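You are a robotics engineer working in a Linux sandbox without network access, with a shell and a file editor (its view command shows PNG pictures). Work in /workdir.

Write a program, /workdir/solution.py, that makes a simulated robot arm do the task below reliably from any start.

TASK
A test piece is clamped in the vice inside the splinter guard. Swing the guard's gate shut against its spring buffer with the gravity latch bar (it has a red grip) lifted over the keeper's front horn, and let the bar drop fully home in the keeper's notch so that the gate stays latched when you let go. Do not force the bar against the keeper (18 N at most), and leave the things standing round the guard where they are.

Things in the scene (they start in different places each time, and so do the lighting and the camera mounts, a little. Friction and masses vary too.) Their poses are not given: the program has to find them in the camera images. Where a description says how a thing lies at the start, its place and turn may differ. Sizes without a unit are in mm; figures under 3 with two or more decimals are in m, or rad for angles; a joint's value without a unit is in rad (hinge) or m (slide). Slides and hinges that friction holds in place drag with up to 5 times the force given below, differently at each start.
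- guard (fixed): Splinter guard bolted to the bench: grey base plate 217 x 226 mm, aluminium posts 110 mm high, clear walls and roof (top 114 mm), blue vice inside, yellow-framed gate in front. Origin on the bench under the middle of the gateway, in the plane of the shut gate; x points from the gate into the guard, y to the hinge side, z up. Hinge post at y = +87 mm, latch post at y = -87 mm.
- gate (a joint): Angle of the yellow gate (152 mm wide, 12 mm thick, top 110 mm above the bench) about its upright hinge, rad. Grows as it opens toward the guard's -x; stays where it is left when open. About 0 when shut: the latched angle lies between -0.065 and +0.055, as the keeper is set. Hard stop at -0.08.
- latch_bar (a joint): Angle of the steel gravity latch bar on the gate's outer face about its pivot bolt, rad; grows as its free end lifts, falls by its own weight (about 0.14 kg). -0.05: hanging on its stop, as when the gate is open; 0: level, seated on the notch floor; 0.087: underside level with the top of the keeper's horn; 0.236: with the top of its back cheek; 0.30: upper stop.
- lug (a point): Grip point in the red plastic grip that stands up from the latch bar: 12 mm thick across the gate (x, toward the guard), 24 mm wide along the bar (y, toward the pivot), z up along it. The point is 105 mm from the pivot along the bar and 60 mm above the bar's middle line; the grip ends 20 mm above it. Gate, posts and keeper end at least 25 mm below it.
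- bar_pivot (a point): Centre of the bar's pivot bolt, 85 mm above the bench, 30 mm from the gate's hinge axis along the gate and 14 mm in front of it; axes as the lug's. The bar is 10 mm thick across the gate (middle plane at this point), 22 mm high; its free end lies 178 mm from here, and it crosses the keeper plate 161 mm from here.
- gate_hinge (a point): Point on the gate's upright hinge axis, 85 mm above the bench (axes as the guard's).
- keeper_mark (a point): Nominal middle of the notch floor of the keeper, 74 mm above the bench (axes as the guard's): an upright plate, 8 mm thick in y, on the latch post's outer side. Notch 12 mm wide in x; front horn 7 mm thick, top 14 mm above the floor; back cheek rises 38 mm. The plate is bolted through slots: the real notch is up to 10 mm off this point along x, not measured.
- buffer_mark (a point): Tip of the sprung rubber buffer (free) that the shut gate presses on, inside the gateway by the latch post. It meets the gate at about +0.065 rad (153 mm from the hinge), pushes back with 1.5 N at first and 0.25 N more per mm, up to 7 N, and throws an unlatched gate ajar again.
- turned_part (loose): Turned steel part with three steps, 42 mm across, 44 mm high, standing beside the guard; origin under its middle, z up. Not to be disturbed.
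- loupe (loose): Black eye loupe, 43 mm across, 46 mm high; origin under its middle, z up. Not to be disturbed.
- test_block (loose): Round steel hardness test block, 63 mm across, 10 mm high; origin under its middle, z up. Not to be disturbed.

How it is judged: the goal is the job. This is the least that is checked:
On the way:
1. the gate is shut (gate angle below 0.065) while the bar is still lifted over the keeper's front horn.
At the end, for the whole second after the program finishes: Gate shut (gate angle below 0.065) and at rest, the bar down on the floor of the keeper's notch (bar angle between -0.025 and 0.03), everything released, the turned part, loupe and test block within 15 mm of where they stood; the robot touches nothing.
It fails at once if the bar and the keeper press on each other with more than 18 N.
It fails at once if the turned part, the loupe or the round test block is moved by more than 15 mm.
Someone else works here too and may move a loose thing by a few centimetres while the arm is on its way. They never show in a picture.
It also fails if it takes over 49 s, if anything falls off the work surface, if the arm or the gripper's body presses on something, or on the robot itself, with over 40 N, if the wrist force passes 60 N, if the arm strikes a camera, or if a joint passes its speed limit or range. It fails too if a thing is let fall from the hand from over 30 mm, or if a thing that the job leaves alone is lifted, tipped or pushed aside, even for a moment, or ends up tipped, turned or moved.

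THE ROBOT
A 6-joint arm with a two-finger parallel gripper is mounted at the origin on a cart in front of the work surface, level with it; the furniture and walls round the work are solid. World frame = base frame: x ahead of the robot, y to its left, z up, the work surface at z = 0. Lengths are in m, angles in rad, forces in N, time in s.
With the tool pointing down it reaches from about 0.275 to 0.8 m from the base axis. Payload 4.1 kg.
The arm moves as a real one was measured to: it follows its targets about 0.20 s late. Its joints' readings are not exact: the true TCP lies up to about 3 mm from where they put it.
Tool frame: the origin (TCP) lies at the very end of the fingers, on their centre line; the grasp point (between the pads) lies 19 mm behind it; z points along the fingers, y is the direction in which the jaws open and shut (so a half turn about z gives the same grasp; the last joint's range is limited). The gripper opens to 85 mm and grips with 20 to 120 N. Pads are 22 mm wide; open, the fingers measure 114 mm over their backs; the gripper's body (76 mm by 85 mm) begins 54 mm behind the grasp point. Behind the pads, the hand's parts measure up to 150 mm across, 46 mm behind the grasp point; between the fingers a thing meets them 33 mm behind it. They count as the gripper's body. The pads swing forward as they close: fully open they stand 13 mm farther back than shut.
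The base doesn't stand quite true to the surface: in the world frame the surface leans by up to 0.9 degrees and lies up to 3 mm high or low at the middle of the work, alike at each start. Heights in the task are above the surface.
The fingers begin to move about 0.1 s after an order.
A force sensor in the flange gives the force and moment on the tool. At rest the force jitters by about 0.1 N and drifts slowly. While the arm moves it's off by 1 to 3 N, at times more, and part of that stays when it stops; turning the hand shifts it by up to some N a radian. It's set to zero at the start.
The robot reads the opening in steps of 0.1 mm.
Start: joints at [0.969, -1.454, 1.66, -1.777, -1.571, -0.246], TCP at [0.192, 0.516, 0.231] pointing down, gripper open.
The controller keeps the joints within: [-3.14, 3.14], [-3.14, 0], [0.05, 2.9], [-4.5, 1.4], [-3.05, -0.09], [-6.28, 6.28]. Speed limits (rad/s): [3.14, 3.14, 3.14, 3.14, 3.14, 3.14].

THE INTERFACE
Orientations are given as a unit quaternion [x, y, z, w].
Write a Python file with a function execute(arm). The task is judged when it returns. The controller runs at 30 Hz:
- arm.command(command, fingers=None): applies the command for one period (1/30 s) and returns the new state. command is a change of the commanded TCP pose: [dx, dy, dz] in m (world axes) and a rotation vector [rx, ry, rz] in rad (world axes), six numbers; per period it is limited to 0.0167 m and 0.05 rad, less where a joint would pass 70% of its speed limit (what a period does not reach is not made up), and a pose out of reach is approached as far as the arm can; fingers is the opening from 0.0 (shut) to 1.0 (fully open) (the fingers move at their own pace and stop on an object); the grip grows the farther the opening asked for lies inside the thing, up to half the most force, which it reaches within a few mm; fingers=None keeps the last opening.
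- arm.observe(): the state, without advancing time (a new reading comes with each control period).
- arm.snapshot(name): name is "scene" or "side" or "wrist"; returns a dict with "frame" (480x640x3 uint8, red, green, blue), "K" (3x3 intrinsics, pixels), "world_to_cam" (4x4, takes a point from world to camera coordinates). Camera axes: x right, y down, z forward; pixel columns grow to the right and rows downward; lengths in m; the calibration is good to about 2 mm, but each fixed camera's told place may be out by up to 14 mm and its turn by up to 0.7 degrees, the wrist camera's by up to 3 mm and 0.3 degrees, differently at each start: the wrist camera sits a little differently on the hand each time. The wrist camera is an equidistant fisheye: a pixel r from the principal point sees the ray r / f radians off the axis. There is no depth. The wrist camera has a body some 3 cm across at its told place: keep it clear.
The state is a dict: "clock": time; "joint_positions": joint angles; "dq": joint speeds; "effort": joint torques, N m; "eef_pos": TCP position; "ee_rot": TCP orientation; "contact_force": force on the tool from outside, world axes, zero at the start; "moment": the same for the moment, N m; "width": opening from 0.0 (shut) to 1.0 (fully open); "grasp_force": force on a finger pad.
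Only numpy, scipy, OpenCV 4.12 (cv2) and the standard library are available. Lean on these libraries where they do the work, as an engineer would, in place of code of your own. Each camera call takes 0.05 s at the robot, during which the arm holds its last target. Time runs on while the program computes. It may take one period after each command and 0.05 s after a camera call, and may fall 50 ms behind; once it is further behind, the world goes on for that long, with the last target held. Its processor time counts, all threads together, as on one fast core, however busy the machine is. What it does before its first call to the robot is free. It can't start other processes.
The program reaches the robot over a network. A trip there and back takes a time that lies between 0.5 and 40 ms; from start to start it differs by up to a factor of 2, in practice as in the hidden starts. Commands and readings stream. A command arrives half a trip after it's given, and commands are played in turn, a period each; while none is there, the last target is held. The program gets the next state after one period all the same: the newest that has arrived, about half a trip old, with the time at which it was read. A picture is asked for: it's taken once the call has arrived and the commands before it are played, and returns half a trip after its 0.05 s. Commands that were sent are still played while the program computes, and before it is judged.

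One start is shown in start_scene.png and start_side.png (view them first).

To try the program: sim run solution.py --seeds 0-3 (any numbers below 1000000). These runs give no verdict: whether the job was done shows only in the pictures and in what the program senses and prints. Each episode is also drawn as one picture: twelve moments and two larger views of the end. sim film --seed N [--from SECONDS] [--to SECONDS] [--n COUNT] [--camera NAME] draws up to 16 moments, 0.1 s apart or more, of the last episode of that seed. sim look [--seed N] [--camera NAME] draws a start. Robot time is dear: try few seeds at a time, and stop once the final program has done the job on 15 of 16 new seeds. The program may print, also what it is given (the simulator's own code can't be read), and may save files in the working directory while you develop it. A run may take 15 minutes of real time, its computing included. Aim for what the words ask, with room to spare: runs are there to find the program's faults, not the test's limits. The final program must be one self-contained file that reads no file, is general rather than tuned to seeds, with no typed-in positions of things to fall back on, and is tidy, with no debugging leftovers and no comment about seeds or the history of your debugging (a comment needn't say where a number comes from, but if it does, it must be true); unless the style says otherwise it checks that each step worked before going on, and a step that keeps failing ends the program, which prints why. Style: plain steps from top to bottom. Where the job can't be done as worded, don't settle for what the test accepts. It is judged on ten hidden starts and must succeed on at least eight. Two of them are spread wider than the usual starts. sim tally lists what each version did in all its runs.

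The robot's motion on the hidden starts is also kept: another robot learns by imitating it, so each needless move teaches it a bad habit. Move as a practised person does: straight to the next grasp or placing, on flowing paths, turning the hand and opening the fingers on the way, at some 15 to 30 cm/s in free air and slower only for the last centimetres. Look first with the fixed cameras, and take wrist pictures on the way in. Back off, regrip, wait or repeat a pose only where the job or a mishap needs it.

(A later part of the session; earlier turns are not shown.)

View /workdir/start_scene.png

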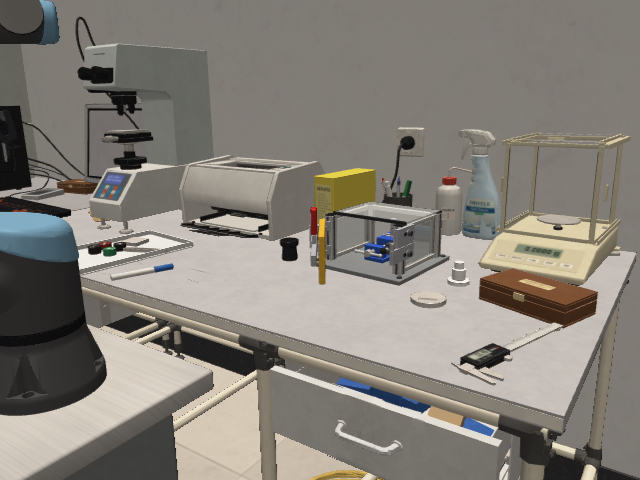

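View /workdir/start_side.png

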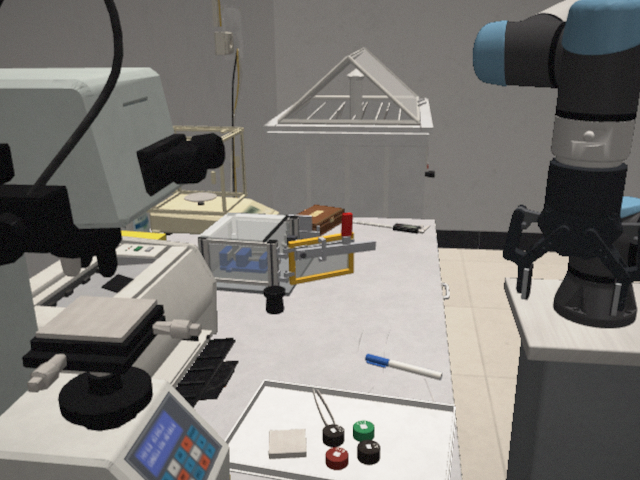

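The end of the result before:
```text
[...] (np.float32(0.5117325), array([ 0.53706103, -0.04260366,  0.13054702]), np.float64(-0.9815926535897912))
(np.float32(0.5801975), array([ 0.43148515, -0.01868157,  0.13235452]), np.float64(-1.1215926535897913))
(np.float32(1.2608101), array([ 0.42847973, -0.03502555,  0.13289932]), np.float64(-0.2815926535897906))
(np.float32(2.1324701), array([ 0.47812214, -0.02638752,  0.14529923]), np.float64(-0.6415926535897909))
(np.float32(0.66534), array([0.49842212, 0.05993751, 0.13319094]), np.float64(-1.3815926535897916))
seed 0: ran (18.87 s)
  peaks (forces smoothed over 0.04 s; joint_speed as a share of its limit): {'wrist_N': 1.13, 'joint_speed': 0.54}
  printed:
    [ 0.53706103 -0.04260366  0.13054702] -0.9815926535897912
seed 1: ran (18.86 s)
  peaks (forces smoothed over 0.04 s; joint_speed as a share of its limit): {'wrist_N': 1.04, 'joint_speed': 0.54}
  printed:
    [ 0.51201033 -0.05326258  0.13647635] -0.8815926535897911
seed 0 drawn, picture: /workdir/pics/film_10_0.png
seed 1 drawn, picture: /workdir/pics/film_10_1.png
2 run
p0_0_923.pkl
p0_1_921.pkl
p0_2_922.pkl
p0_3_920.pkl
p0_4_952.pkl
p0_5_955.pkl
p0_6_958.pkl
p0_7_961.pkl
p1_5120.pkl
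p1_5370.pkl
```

```bash
cd /workdir; cat > v3.py <<'E'
import pickle,cv2,numpy as np,sys
d=pickle.load(open(sys.argv[1],'rb'))
t=[p[0]['frame'][...,::-1] for p in d['pics']]
while len(t)%3: t.append(t[0]*0)
cv2.imwrite('pics/m.png',np.vstack([np.hstack(t[i:i+3]) for i in range(0,len(t),3)]))
E
python3 v3.py data/p1_5370.pkl
```

View /workdir/pics/m.png

View /workdir/pics/film_10_0.png

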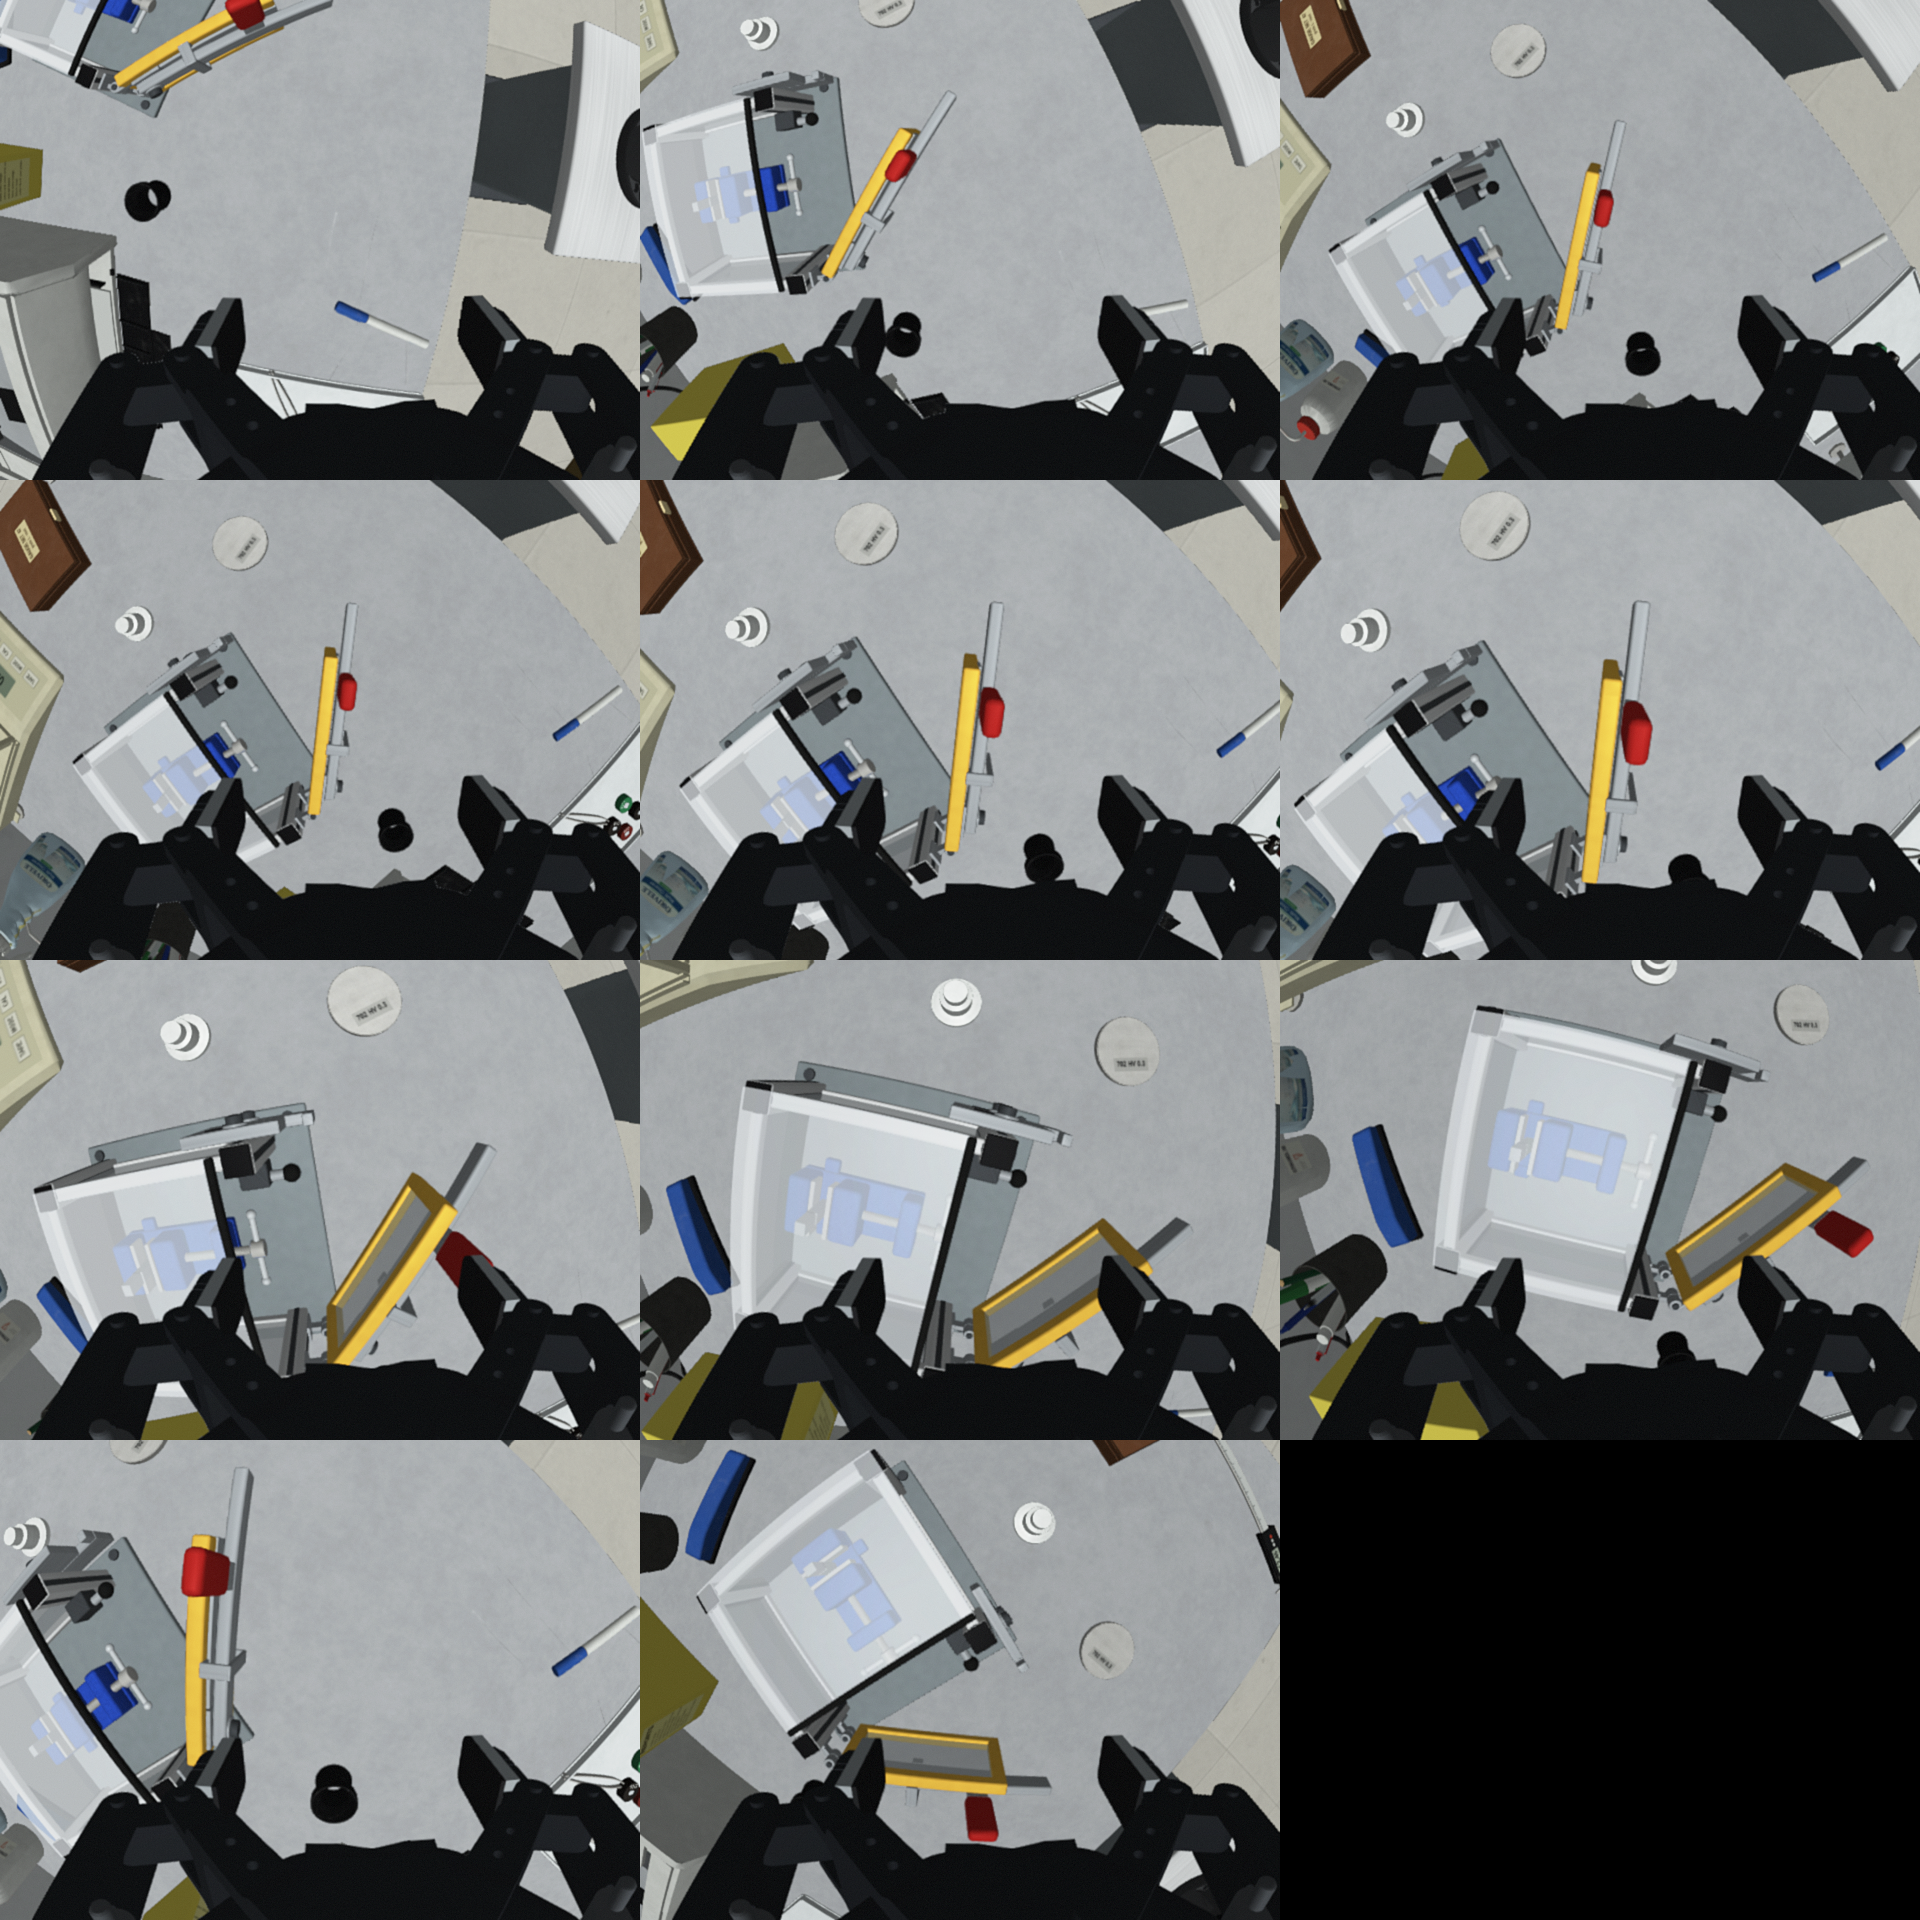

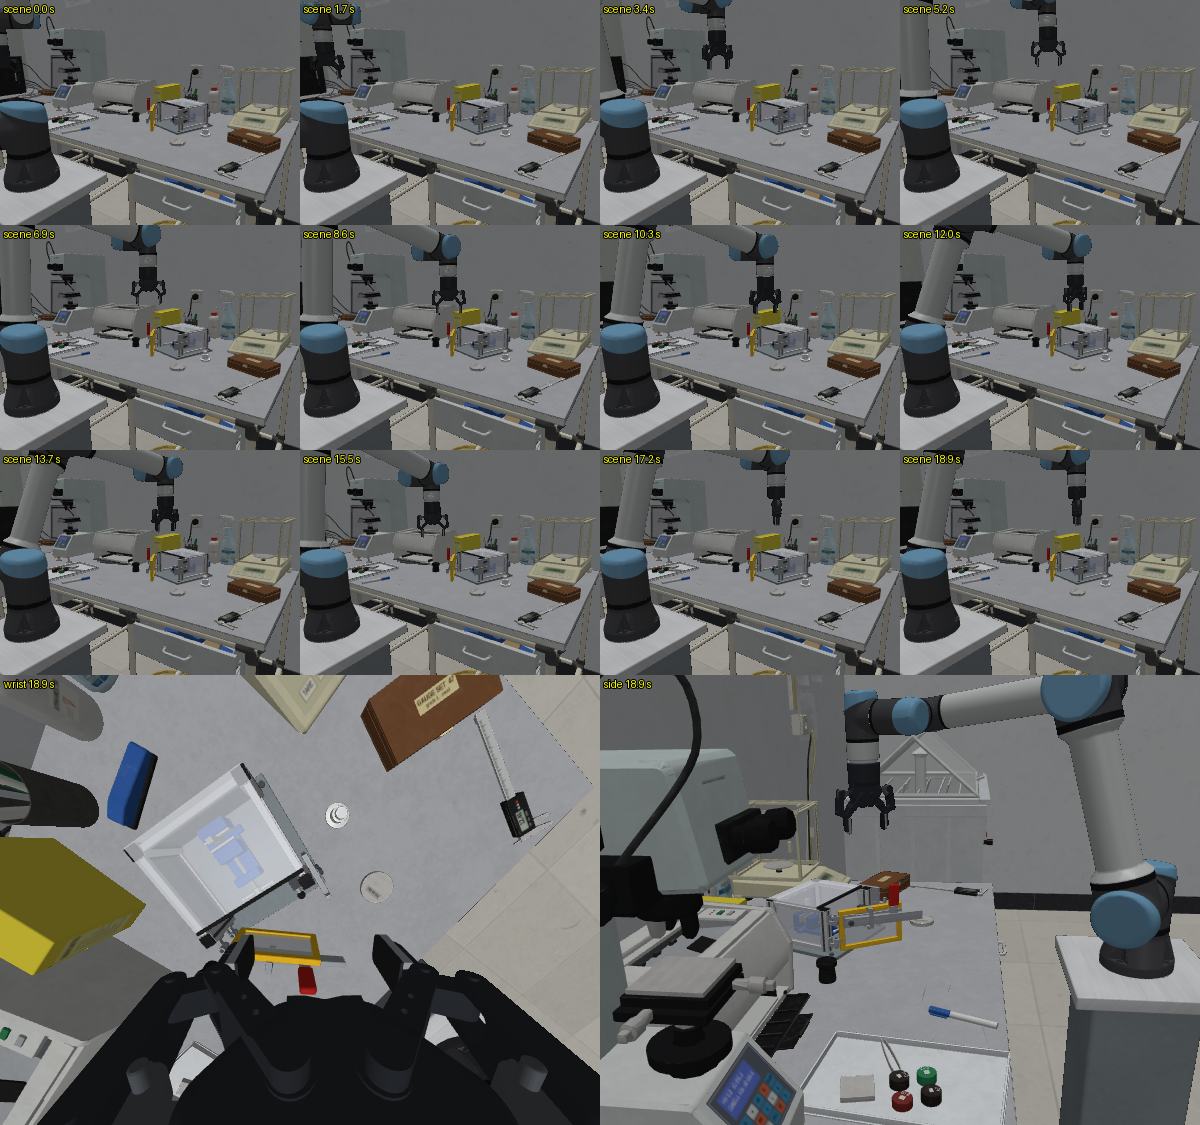

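```bash
cd /workdir; cat > v4.py <<'E'
import pickle,cv2,numpy as np,sys
d=pickle.load(open('data/p1_5370.pkl','rb'));e=pickle.load(open('data/p1_5120.pkl','rb'))
def crop(d,i,x,y,w=160,s=4): return cv2.resize(d['pics'][i][0]['frame'][y:y+w,x:x+w,::-1],None,fx=s,fy=s,interpolation=cv2.INTER_CUBIC)
t=[crop(d,1,70,40),crop(d,5,60,130),crop(d,6,170,110),crop(d,7,290,110),crop(d,8,350,40),crop(d,9,0,70),crop(d,8,310,230),crop(d,1,120,170),crop(d,5,240,260)]
cv2.imwrite('pics/m.png',np.vstack([np.hstack(t[i:i+3]) for i in range(0,len(t),3)]))
E
python3 v4.py
```

View /workdir/pics/m.png

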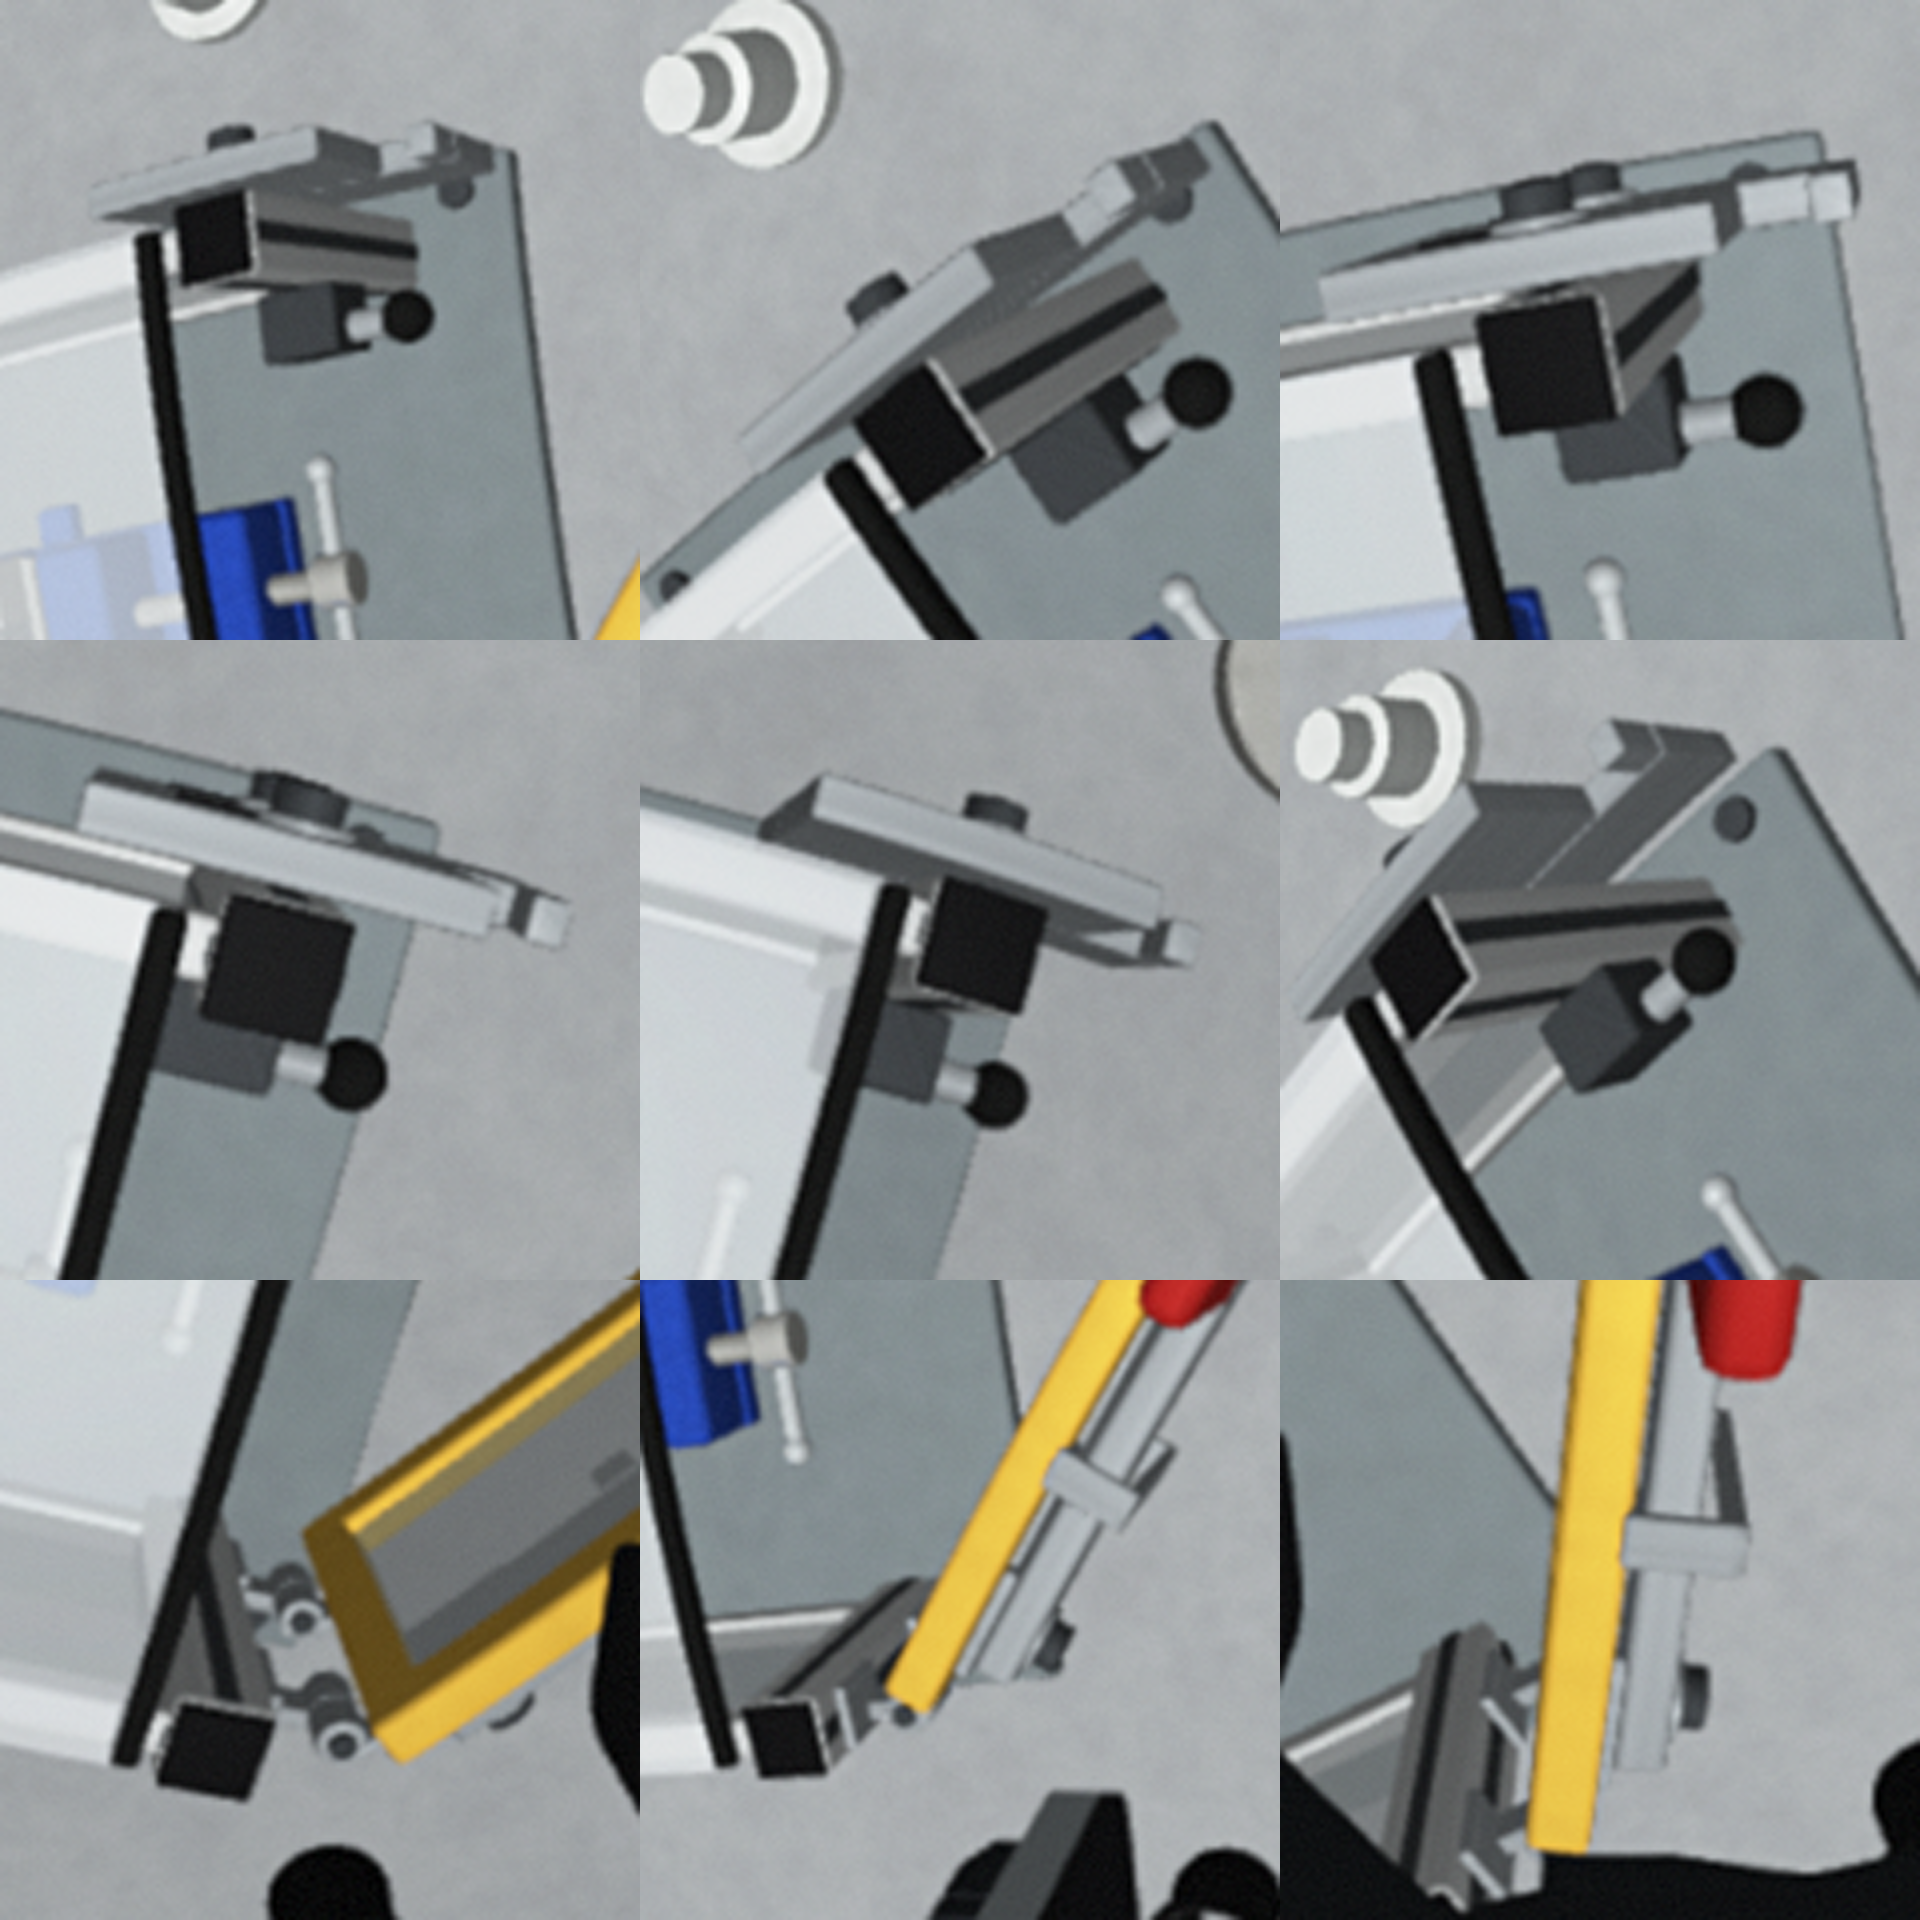

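```bash
cd /workdir; cat > v5.py <<'E'
import pickle,cv2,numpy as np,sys
np.set_printoptions(precision=1,suppress=True,linewidth=160)
d=pickle.load(open('data/p1_5370.pkl','rb'))
cr=[(1,70,40),(5,60,130),(6,170,110),(7,290,110),(8,350,40),(9,0,70),(8,310,230),(1,120,170),(5,240,260)]
def ray(X,Y):
    i,x,y=cr[X//640+3*(Y//640)]; s=d['pics'][i][0]
    u=np.array([x+(X%640+.5)/4-.5,y+(Y%640+.5)/4-.5]); q=(u-s['K'][:2,2])/s['K'][0,0]; r=np.linalg.norm(q)
    T=np.linalg.inv(s['world_to_cam']); return T[:3,3],T[:3,:3]@np.array([*(q/r*np.sin(r)),np.cos(r)])
def tri(*p):
    A=0;b=0;rs=[ray(*q) for q in p]
    for o,r in rs: M=np.eye(3)-np.outer(r,r);A=A+M;b=b+M@o
    X=np.linalg.solve(A,b); return X*1e3,np.array([np.linalg.norm(np.cross(X-o,r))*1e3 for o,r in rs])
P=dict(fo=tri((247,192),(930,362),(1597,295),(354,927),(1048,910),(1432,900)),
fi=tri((252,280),(987,455),(1617,415),(325,1045),(1020,1014),(1470,975)),
bi=tri((182,287),(913,510),(1500,436),(202,1013),(917,983),(1410,1037)),
bo=tri((175,205),(855,420),(1478,318),(235,895),(947,878),(1370,965)),
hfo=tri((247,1801),(828,1774)),hfi=tri((274,1720),(813,1700)),hbi=tri((175,1702),(744,1704)),hbo=tri((156,1785),(760,1778)),
s0=tri((148,234),(838,467),(1432,352),(170,910),(895,886),(1355,1003)),s1=tri((124,1766),(727,1767)),
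ball=tri((408,316),(1197,393),(1767,411),(352,1074),(995,1095),(1703,961)),
hinge=tri((343,1745),(903,1716)),
cheek_o=tri((316,128),(973,248),(1712,203),(1163,888),(1467,786)),cheek_i=tri((316,163),(993,282),(1719,248),(487,937),(1153,926),(1479,814)),
kback=tri((1321,279),(90,783),(826,773),(93,187)),
horn_o=tri((432,122),(1118,163),(1846,172),(572,905),(1198,925),(1611,720)),
g1=tri((403,1764),(921,1714),(1586,1855)),g2=tri((373,1727),(885,1692),(1528,1848)),
base=tri((515,152),(1215,122),(1820,131),(440,822),(1780,747)))
a=(P['fo'][0]+P['bi'][0])/2;b=(P['hfo'][0]+P['hbi'][0])/2
ey=(b-a);ey[2]=0;print(np.linalg.norm(ey));ey/=np.linalg.norm(ey);ex=np.array([ey[1],-ey[0],0]);o=(a+b)/2;o[2]=0
print(o,np.arctan2(ex[1],ex[0]))
for k,(X,r) in P.items(): print(k,np.array([ex,ey,[0,0,1]])@(X-o),r)
for s,st,still in d['pics']:
    from scipy.spatial.transform import Rotation as R
    T=np.linalg.inv(s['world_to_cam']);Rt=R.from_quat(st['ee_rot']).as_matrix()
    print(still,Rt.T@(T[:3,3]-st['eef_pos'])*1e3,R.from_matrix(Rt.T@T[:3,:3]).as_rotvec()*1e3,st['clock'])
for q,st in d['log'][::8]: print(round(st['clock'],2),q[:3]*1e3,(st['eef_pos']-q[:3])*1e3,st['contact_force'])
E
python3 v5.py
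```

```text
174.61805672757234
[647.2 -75.6   0. ] -0.40076775612357896
fo [ -9.2 -96.2 116.5] [1.7 0.6 0.9 0.7 0.7 0.4]
fi [ -9.2 -78.  117.6] [1.  0.8 1.1 0.1 0.8 1.4]
bi [  9.2 -78.4 118.6] [1.5 0.5 1.  0.4 1.5 1.1]
bo [  9.  -96.3 118.6] [2.4 0.3 0.8 0.5 1.2 0.3]
hfo [ -9.7  96.4 118.9] [1.6 1.6]
hfi [ -9.7  78.2 117.1] [1.7 1.7]
hbi [  9.7  78.3 117.1] [2. 2.]
hbo [  8.8  96.  120.1] [1.6 1.6]
s0 [ 17.  -92.3 119. ] [1.8 0.6 0.7 0.9 1.1 0.9]
s1 [ 16.2  91.9 121.9] [1.6 1.6]
ball [-24.2 -65.   67.2] [1.9 0.8 0.8 0.6 1.3 0.9]
hinge [-28.   86.9 107.5] [1.2 1.2]
cheek_o [ -28.2 -106.6  117. ] [1.6 1.  0.8 0.6 0.3]
cheek_i [-28.  -99.7 117.5] [0.9 0.8 0.6 0.2 0.7 0.7]
kback [  32.5 -106.8  117.3] [1.3 0.8 0.7 2.2]
horn_o [ -46.5 -106.7   92.5] [1.7 0.8 1.  0.4 0.4 0.7]
g1 [-37.2  82.5 118.3] [1.2 1.4 0.5]
g2 [-28.8  76.5 117.3] [0.9 1.2 0.7]
base [ -38.1 -111.5   10.3] [1.6 1.  1.1 0.1 0.7]
False [  58.2   -6.4 -141.9] [-223.1 -208.7 1493.4] 3.1833
False [  65.    -3.8 -142.3] [-221.4 -211.8 1515.5] 3.75
False [  68.3   -5.7 -142.7] [-219.4 -215.3 1541. ] 4.3167
True [  69.    -7.7 -143. ] [-217.9 -218.  1560.3] 5.35
True [  69.    -7.7 -143. ] [-217.9 -218.1 1560.4] 6.8833
True [  69.    -7.7 -143. ] [-217.9 -218.  1560.4] 8.4167
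True [  69.    -7.7 -143. ] [-217.9 -218.  1560.5] 9.95
True [  69.    -7.7 -143. ] [-217.9 -218.1 1560.5] 11.475
True [  69.    -7.7 -143. ] [-217.9 -218.  1560.4] 13.0083
True [  69.    -7.7 -143. ] [-217.9 -218.  1560.2] 15.0417
True [  69.    -7.7 -143. ] [-217.8 -218.  1560.5] 17.5667
0.15 [191.6 515.5 231.3] [-0.  0.  0.] [-0.   0.1 -0.1]
0.42 [192.5 514.  231.5] [-0.8  1.3 -0.1] [-0.3 -0.  -0. ]
0.68 [197.2 506.4 232.3] [-3.7  6.  -0.6] [-1.   0.6 -0. ]
0.95 [207.9 489.2 234.1] [-8.1 13.2 -1.4] [ 0.1 -0.6 -0.7]
1.22 [225.3 461.  237. ] [-13.2  21.5  -2.2] [ 3.1  0.4 -1.2]
1.48 [249.6 421.8 241.2] [-18.1  29.8  -3. ] [ 4.1 -0.6  0.6]
1.75 [279.9 372.8 246.3] [-22.4  37.2  -3.7] [ 5.7 -1.8 -0.7]
2.02 [314.7 316.6 252.2] [-25.6  42.9  -4.3] [ 7.7 -6.6  0.1]
2.28 [352.3 255.8 258.6] [-27.5  46.4  -4.7] [ 9.6 -8.4  0.8]
2.55 [390.6 194.  265.1] [-28.   47.3  -4.9] [  6.8 -14.3  -0.1]
2.82 [427.4 134.6 271.4] [-27.   45.7  -4.7] [  5.  -17.   -0.2]
3.08 [460.7  80.7 277. ] [-24.5  41.4  -4.2] [  2.5 -17.5   1.2]
3.42 [488.9  35.2 281.8] [-19.2  31.9  -3.2] [ -4.7 -20.5   0.9]
3.68 [510.7   0.  285.5] [-16.1  26.7  -2.7] [ -5.2 -20.2   0.3]
4.02 [525.5 -24.  288. ] [-10.3  16.9  -1.7] [ -8.1 -17.5   0.5]
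4.35 [533.8 -37.3 289.4] [-4.   6.5 -0.7] [ -8.8 -18.8  -1.2]
4.62 [536.8 -42.1 290. ] [-2.1  3.4 -0.4] [ -9.5 -17.8  -0.2]
4.88 [537.1 -42.6 290. ] [-0.3  0.5 -0.1] [ -9.5 -17.5  -0.1]
5.15 [537.1 -42.6 290. ] [-0.  0.  0.] [ -9.9 -17.3  -0.5]
5.48 [537.1 -42.6 288.8] [0.  0.  1.2] [ -9.7 -17.3  -0.3]
5.75 [537.1 -42.6 271. ] [ 0.1 -0.  14. ] [ -9.1 -18.    0.9]
6.02 [537.1 -42.6 242.6] [ 0.2 -0.  20.6] [ -9.4 -17.1   0.7]
6.28 [537.1 -42.6 230.2] [0.  0.  8.8] [-10.4 -17.6  -0.1]
6.55 [537.1 -42.6 230. ] [-0.  -0.   0.8] [ -9.7 -17.9   0.2]
6.82 [537.1 -42.6 230. ] [-0.  0.  0.] [ -9.3 -17.3   0.2]
7.15 [537.1 -42.6 225.1] [0.  0.  4.3] [ -9.4 -17.1   0.8]
7.42 [537.1 -42.6 207.5] [ 0.1 -0.  13.2] [-10.  -17.4   0.6]
7.68 [537.1 -42.6 192.3] [ 0.   0.  10.9] [-10.2 -17.4   0.3]
7.95 [537.1 -42.6 190. ] [-0.  0.  2.] [ -9.4 -17.3   0.1]
8.22 [537.1 -42.6 190. ] [-0.   0.   0.2] [ -9.3 -17.4   0.5]
8.55 [537.8 -43.7 190. ] [-0.7  1.1  0. ] [ -9.4 -17.5   0.3]
8.82 [549.4 -61.1 190. ] [-9.1 13.6  0.1] [ -9.6 -16.7  -1.1]
9.08 [567.8 -88.6 190. ] [-13.2  20.1   0.1] [ -9.6 -19.5   0.8]
9.35 [ 575.9 -100.6  190. ] [-5.7  8.7  0. ] [ -5.7 -19.6  -0.4]
9.62 [ 576.  -100.8  190. ] [-0.5  0.8 -0. ] [ -5.6 -19.7   0.1]
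9.88 [ 576.  -100.8  190. ] [-0.   0.1  0. ] [ -6.1 -20.   -0.2]
10.22 [ 582.4 -103.8  190. ] [-5.7  2.7  0. ] [ -6.8 -19.6  -0.1]
10.48 [ 605.6 -114.8  190. ] [-17.2   8.2   0.1] [ -4.7 -20.    0.2]
10.75 [ 625.6 -124.3  190. ] [-14.3   6.8   0.1] [ -3.6 -21.8   1.1]
11.02 [ 628.7 -125.7  190. ] [-2.6  1.2  0. ] [ -1.7 -20.9  -0.1]
11.28 [ 628.7 -125.7  190. ] [-0.2  0.1 -0. ] [ -2.6 -20.6  -0.4]
11.61 [ 629.8 -125.   190.6] [-1.1 -0.7 -0.6] [ -2.7 -20.5  -0.5]
11.88 [ 647.2 -113.4  199.5] [-13.6  -9.1  -7. ] [ -3.  -21.6  -0.9]
12.14 [674.7 -95.  213.7] [-19.9 -13.6 -10.2] [ -1.4 -21.1  -0.9]
12.41 [686.7 -86.9 219.9] [-8.4 -5.8 -4.4] [ -2.6 -19.8  -0.5]
12.68 [686.9 -86.8 220. ] [-0.8 -0.5 -0.4] [ -2.  -20.7  -0.4]
12.94 [686.9 -86.8 220. ] [-0. -0. -0.] [ -1.9 -20.6  -0.2]
13.28 [680.8 -80.7 218.7] [ 5.4 -5.4  1.1] [ -1.9 -20.8  -0.9]
13.54 [651.7 -51.7 212.7] [ 22.4 -22.3   4.6] [ -2.1 -19.7  -0.5]
13.81 [605.7  -5.8 203.1] [ 34.7 -34.1   7.4] [ -5.5 -22.    0.7]
14.07 [564.   35.8 194.5] [ 31.4 -30.4   6.8] [ -6.2 -18.2   2.2]
14.34 [544.2  55.6 190.3] [ 14.9 -14.3   3.3] [ -8.7 -17.9   0.2]
14.61 [542.5  57.2 190. ] [ 2.  -1.9  0.5] [ -9.1 -18.1   0.1]
14.88 [542.5  57.2 190. ] [ 0.2 -0.1  0.1] [ -9.  -17.9  -0.3]
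15.21 [542.8  56.2 190.3] [-0.3  1.  -0.3] [ -9.1 -17.8  -0.3]
15.47 [546.9  43.  194.3] [-3.3 10.6 -3.1] [ -9.4 -17.4  -0.3]
15.74 [556.9  10.3 204.1] [-7.5 24.9 -7.5] [ -6.2 -17.9   0.5]
16.01 [571.2 -36.3 218.1] [-10.5  35.3 -10.5] [ -6.5 -19.3   1.4]
16.27 [586.  -84.7 232.7] [-10.7  36.4 -10.8] [ -0.9 -21.5  -1. ]
16.54 [ 597.4 -121.7  243.8] [-8.1 27.8 -8.3] [  1.2 -18.9  -0.4]
16.81 [ 602.9 -139.7  249.2] [-4.  13.6 -4. ] [  4.8 -17.9   0.8]
17.07 [ 603.7 -142.4  250. ] [-0.7  2.4 -0.7] [  5.6 -17.7   0.6]
17.34 [ 603.7 -142.4  250. ] [-0.1  0.2 -0.1] [  5.3 -17.3  -0.4]
```

```bash
cd /workdir; cat > cal.py <<'E'
import pickle,cv2,numpy as np,sys,glob
from scipy.spatial.transform import Rotation as Rot
from scipy.optimize import least_squares
np.set_printoptions(precision=2,suppress=True,linewidth=170)
D0=dict(postx=27,cap=9,capz=112,capt=1.5,sx=43.5,sw=2,sz=115,st=3,sy=92,r0=9,r1=161,rw=6)
def rects(D):
    g=lambda k:D[k]
    return [(0,g('postx')-g('cap'),g('postx')+g('cap'),y-g('cap'),y+g('cap'),g('capz'),g('capz')-g('capt')) for y in (0,-174)]+\
      [(0,g('sx')-g('sw'),g('sx')+g('sw'),-87-g('sy'),-87+g('sy'),g('sz'),g('sz')-g('st')),(1,-g('rw'),g('rw'),-g('r1'),-g('r0'),110,110)]
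def samples(D):
    out=[]
    for k,(gate,x0,x1,y0,y1,zt,zb) in enumerate(rects(D)):
        nx,ny=((4,4),(4,4),(1,20),(3,20))[k]
        for u in (np.arange(nx)+1)/(nx+1):
            out+=[(gate,x0+(x1-x0)*u,y0,zt,zb,0,-1),(gate,x0+(x1-x0)*u,y1,zt,zb,0,1)]
        for u in (np.arange(ny)+1)/(ny+1):
            out+=[(gate,x0,y0+(y1-y0)*u,zt,zb,-1,0),(gate,x1,y0+(y1-y0)*u,zt,zb,1,0)]
    return np.array(out,float)
def fish(K,c):
    r=np.hypot(c[...,0],c[...,1]); return K[:2,2]+K[0,0]*c[...,:2]*(np.arctan2(r,c[...,2])/r)[...,None]
def tocam(s,x):
    T=s['world_to_cam'];Rc=Rot.from_rotvec(x[9:12]).as_matrix()
    Rg=(Rot.from_rotvec([x[4],x[5],0])*Rot.from_rotvec([0,0,x[3]])).as_matrix()
    return Rc@T[:3,:3]@Rg,Rc@(T[:3,:3]@x[:3]+T[:3,3]*1e3)+x[6:9]
def proj(s,x,ga,S,dn=0):
    R,t=tocam(s,x);G=Rot.from_rotvec([0,0,-ga]).as_matrix()
    P=S[:,1:4].copy();N=np.c_[S[:,5:7],0*S[:,0]];m=S[:,0]>0
    P[m]=P[m]@G.T;N[m]=N[m]@G.T
    eye=-R.T@t
    face=((eye-P)*N).sum(1)>0;P[face,2]=S[face,4]
    uv=fish(s['K'],P@R.T+t)
    if not dn: return uv
    tg=fish(s['K'],(P+np.cross(N,[0,0,1]))@R.T+t)-uv
    n=np.c_[-tg[:,1],tg[:,0]];n/=np.linalg.norm(n,axis=1)[:,None]
    n*=np.sign((n*(fish(s['K'],(P+N)@R.T+t)-uv)).sum(1))[:,None]
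    return uv,n
def measure(s,x,ga,S,rad,row=285):
    f=s['frame'].astype(np.float32);ch=[-f.mean(2),f[...,0]-f[...,2]]
    uv,n=proj(s,x,ga,S,1);o=np.arange(-rad-1,rad+1.01,.25)
    q=(uv[:,None]+n[:,None]*o[:,None]).astype(np.float32)
    pr=np.where(S[:,:1]>0,cv2.remap(ch[1],q,None,cv2.INTER_CUBIC),cv2.remap(ch[0],q,None,cv2.INTER_CUBIC))
    g=pr[:,:-8]-pr[:,8:];i=g.argmax(1);a=np.arange(len(S));ii=i.clip(1,g.shape[1]-2)
    l,c,r=g[a,ii-1],g[a,ii],g[a,ii+1]
    off=o[4:-4][ii]+.25*(.5*(l-r)/np.minimum(l-2*c+r,-1e-6)).clip(-1,1)
    ok=(c>30)&(i==ii)&(uv[:,1]<row)&(uv.min(1)>8)&(uv[:,0]<632)&((S[:,0]>0)|(pr[a,ii]>-55))
    return uv+n*off[:,None],n,ok
SIG=np.array([50,50,6,1,.01,.01,2,2,2,.003,.003,.003])
def draw(s,x,ga,S,m):
    im=cv2.resize(s['frame'][...,::-1],None,fx=2,fy=2)
    for p,q,ok in zip(proj(s,x,ga,S),m[0],m[2]):
        cv2.circle(im,tuple(np.rint(p*2+.5).astype(int)),1,(0,255,0) if ok else (255,0,255),-1)
    return im[:640]
if __name__=='__main__':
    runs=[pickle.load(open(f,'rb')) for f in ('data/p1_5370.pkl','data/p1_5120.pkl')]
    X=[];S=samples(D0)
    for d in runs:
        yaw=d['yaw'];best=None;s=d['pics'][3][0]
        f=s['frame'].astype(np.float32);Y=cv2.GaussianBlur(f[...,0]-f[...,2]-2*np.abs(f[...,1]-.8*f[...,0]),(0,0),2);B=cv2.GaussianBlur(-f.mean(2),(0,0),2)
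        h=d['X'][:2]*1e3+Rot.from_euler('z',yaw).apply([14,138,0])[:2]
        from scipy.optimize import differential_evolution as de
        def cost(p):
            uv=proj(s,np.array([*p[:2],3,p[2]+p[3],0,0,0,0,0,0,0,0]),p[3],S).astype(int);u=uv[:,0].clip(0,639);v=uv[:,1].clip(0,479)
            return -np.where(S[:,0]>0,Y[v,u],np.where(v<290,B[v,u],-100)).mean()
        p=de(cost,[(h[0]-25,h[0]+25),(h[1]-25,h[1]+25),(yaw-.15,yaw+.15),(.3,1.3)],seed=0,tol=1e-4).x
        print(p,h);X.append(np.array([*p[:2],3,p[2]+p[3],0,0,0,0,0,0,0,0,p[3]]))
    keys=list(D0);v=np.r_[X[0],X[1],[D0[k] for k in keys]];v0=v.copy()
    def un(v): return v[:13],v[13:26],dict(zip(keys,v[26:]))
    use=range(3,11)
    for rad in (8,5,3,2,2):
        *X,D=un(v);S=samples(D)
        M=[[measure(d['pics'][i][0],x,x[12],S,rad) for i in range(11)] for d,x in zip(runs,X)]
        def res(v,use=use,sep=False):
            *X,D=un(v);S=samples(D);r=[]
            for d,x,m in zip(runs,X,M):
                for i in use:
                    r.append(((proj(d['pics'][i][0],x,x[12],S)-m[i][0])*m[i][1]).sum(1)[m[i][2]])
            if sep: return r
            return np.concatenate(r+[(v[:12]-v0[:12])/SIG*.5,(v[13:25]-v0[13:25])/SIG*.5,(v[26:]-v0[26:])/(3 if rad<5 else .3)])
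        v=least_squares(res,v,loss='soft_l1',f_scale=.3,x_scale='jac').x
        print([ (len(r),round(float(np.median(np.abs(r))),2)) for r in res(v,range(11),True)])
    *X,D=un(v)
    for x in X: print(x[:3],x[3],x[4:6]*1e3,x[6:9],x[9:12]*1e3,x[12])
    print({k:round(float(a),2) for k,a in D.items()})
    cv2.imwrite('pics/m.png',np.vstack([draw(runs[0]['pics'][i][0],X[0],X[0][12],S,M[0][i]) for i in (1,5,8)]))
    pickle.dump((X,D),open('data/cal1.pkl','wb'))
E
time python3 cal.py
```

View /workdir/pics/m.png

```text
[656.26  13.98  -1.08   0.68] [659.57  22.44]
[620.54  40.55  -0.79   0.59] [627.42  23.69]
[(65, 0.69), (106, 0.58), (66, 0.22), (61, 0.14), (46, 0.14), (38, 0.23), (37, 0.25), (27, 0.28), (63, 0.45), (71, 0.42), (51, 0.18), (72, 0.43), (83, 0.4), (57, 0.22), (51, 0.17), (36, 0.17), (22, 0.14), (27, 0.18), (19, 0.17), (19, 0.48), (58, 0.25), (35, 0.11)]
[(62, 0.6), (105, 0.51), (66, 0.18), (61, 0.1), (47, 0.2), (36, 0.24), (35, 0.21), (27, 0.24), (54, 0.31), (67, 0.34), (52, 0.1), (69, 0.37), (84, 0.33), (56, 0.18), (51, 0.11), (35, 0.11), (22, 0.15), (28, 0.19), (14, 0.17), (17, 0.14), (54, 0.19), (37, 0.13)]
[(49, 0.42), (104, 0.41), (66, 0.18), (60, 0.12), (48, 0.17), (40, 0.25), (36, 0.18), (29, 0.19), (64, 0.33), (54, 0.15), (51, 0.12), (69, 0.32), (84, 0.31), (56, 0.18), (51, 0.08), (36, 0.08), (23, 0.14), (29, 0.2), (18, 0.21), (19, 0.16), (51, 0.12), (37, 0.18)]
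[(60, 0.4), (107, 0.42), (68, 0.2), (62, 0.11), (51, 0.16), (40, 0.26), (36, 0.17), (29, 0.22), (65, 0.33), (65, 0.11), (51, 0.1), (68, 0.34), (86, 0.34), (55, 0.18), (54, 0.09), (39, 0.09), (26, 0.12), (29, 0.23), (14, 0.15), (19, 0.09), (51, 0.11), (37, 0.19)]
[(61, 0.41), (107, 0.42), (69, 0.21), (62, 0.12), (51, 0.16), (40, 0.26), (36, 0.17), (29, 0.22), (65, 0.32), (65, 0.1), (52, 0.11), (68, 0.3), (86, 0.33), (55, 0.18), (54, 0.11), (39, 0.08), (25, 0.13), (29, 0.21), (16, 0.17), (19, 0.09), (51, 0.1), (39, 0.18)]
[655.25  14.39   4.65] -0.38482683459330513 [ 5.31 -3.88] [2.07 1.6  0.1 ] [-1.28 -3.2  14.39] 0.664898877834297
[617.22  41.8    3.79] -0.18167541821124142 [ 2.49 -4.27] [-1.26  0.44  0.03] [-3.32 -0.05 14.68] 0.5823134807824641
{'postx': 27.89, 'cap': 9.29, 'capz': 114.0, 'capt': 1.06, 'sx': 44.72, 'sw': 2.5, 'sz': 116.86, 'st': 4.68, 'sy': 92.09, 'r0': 8.99, 'r1': 158.83, 'rw': 5.87}

real	0m19.548s
user	0m28.037s
sys	0m0.508s
```

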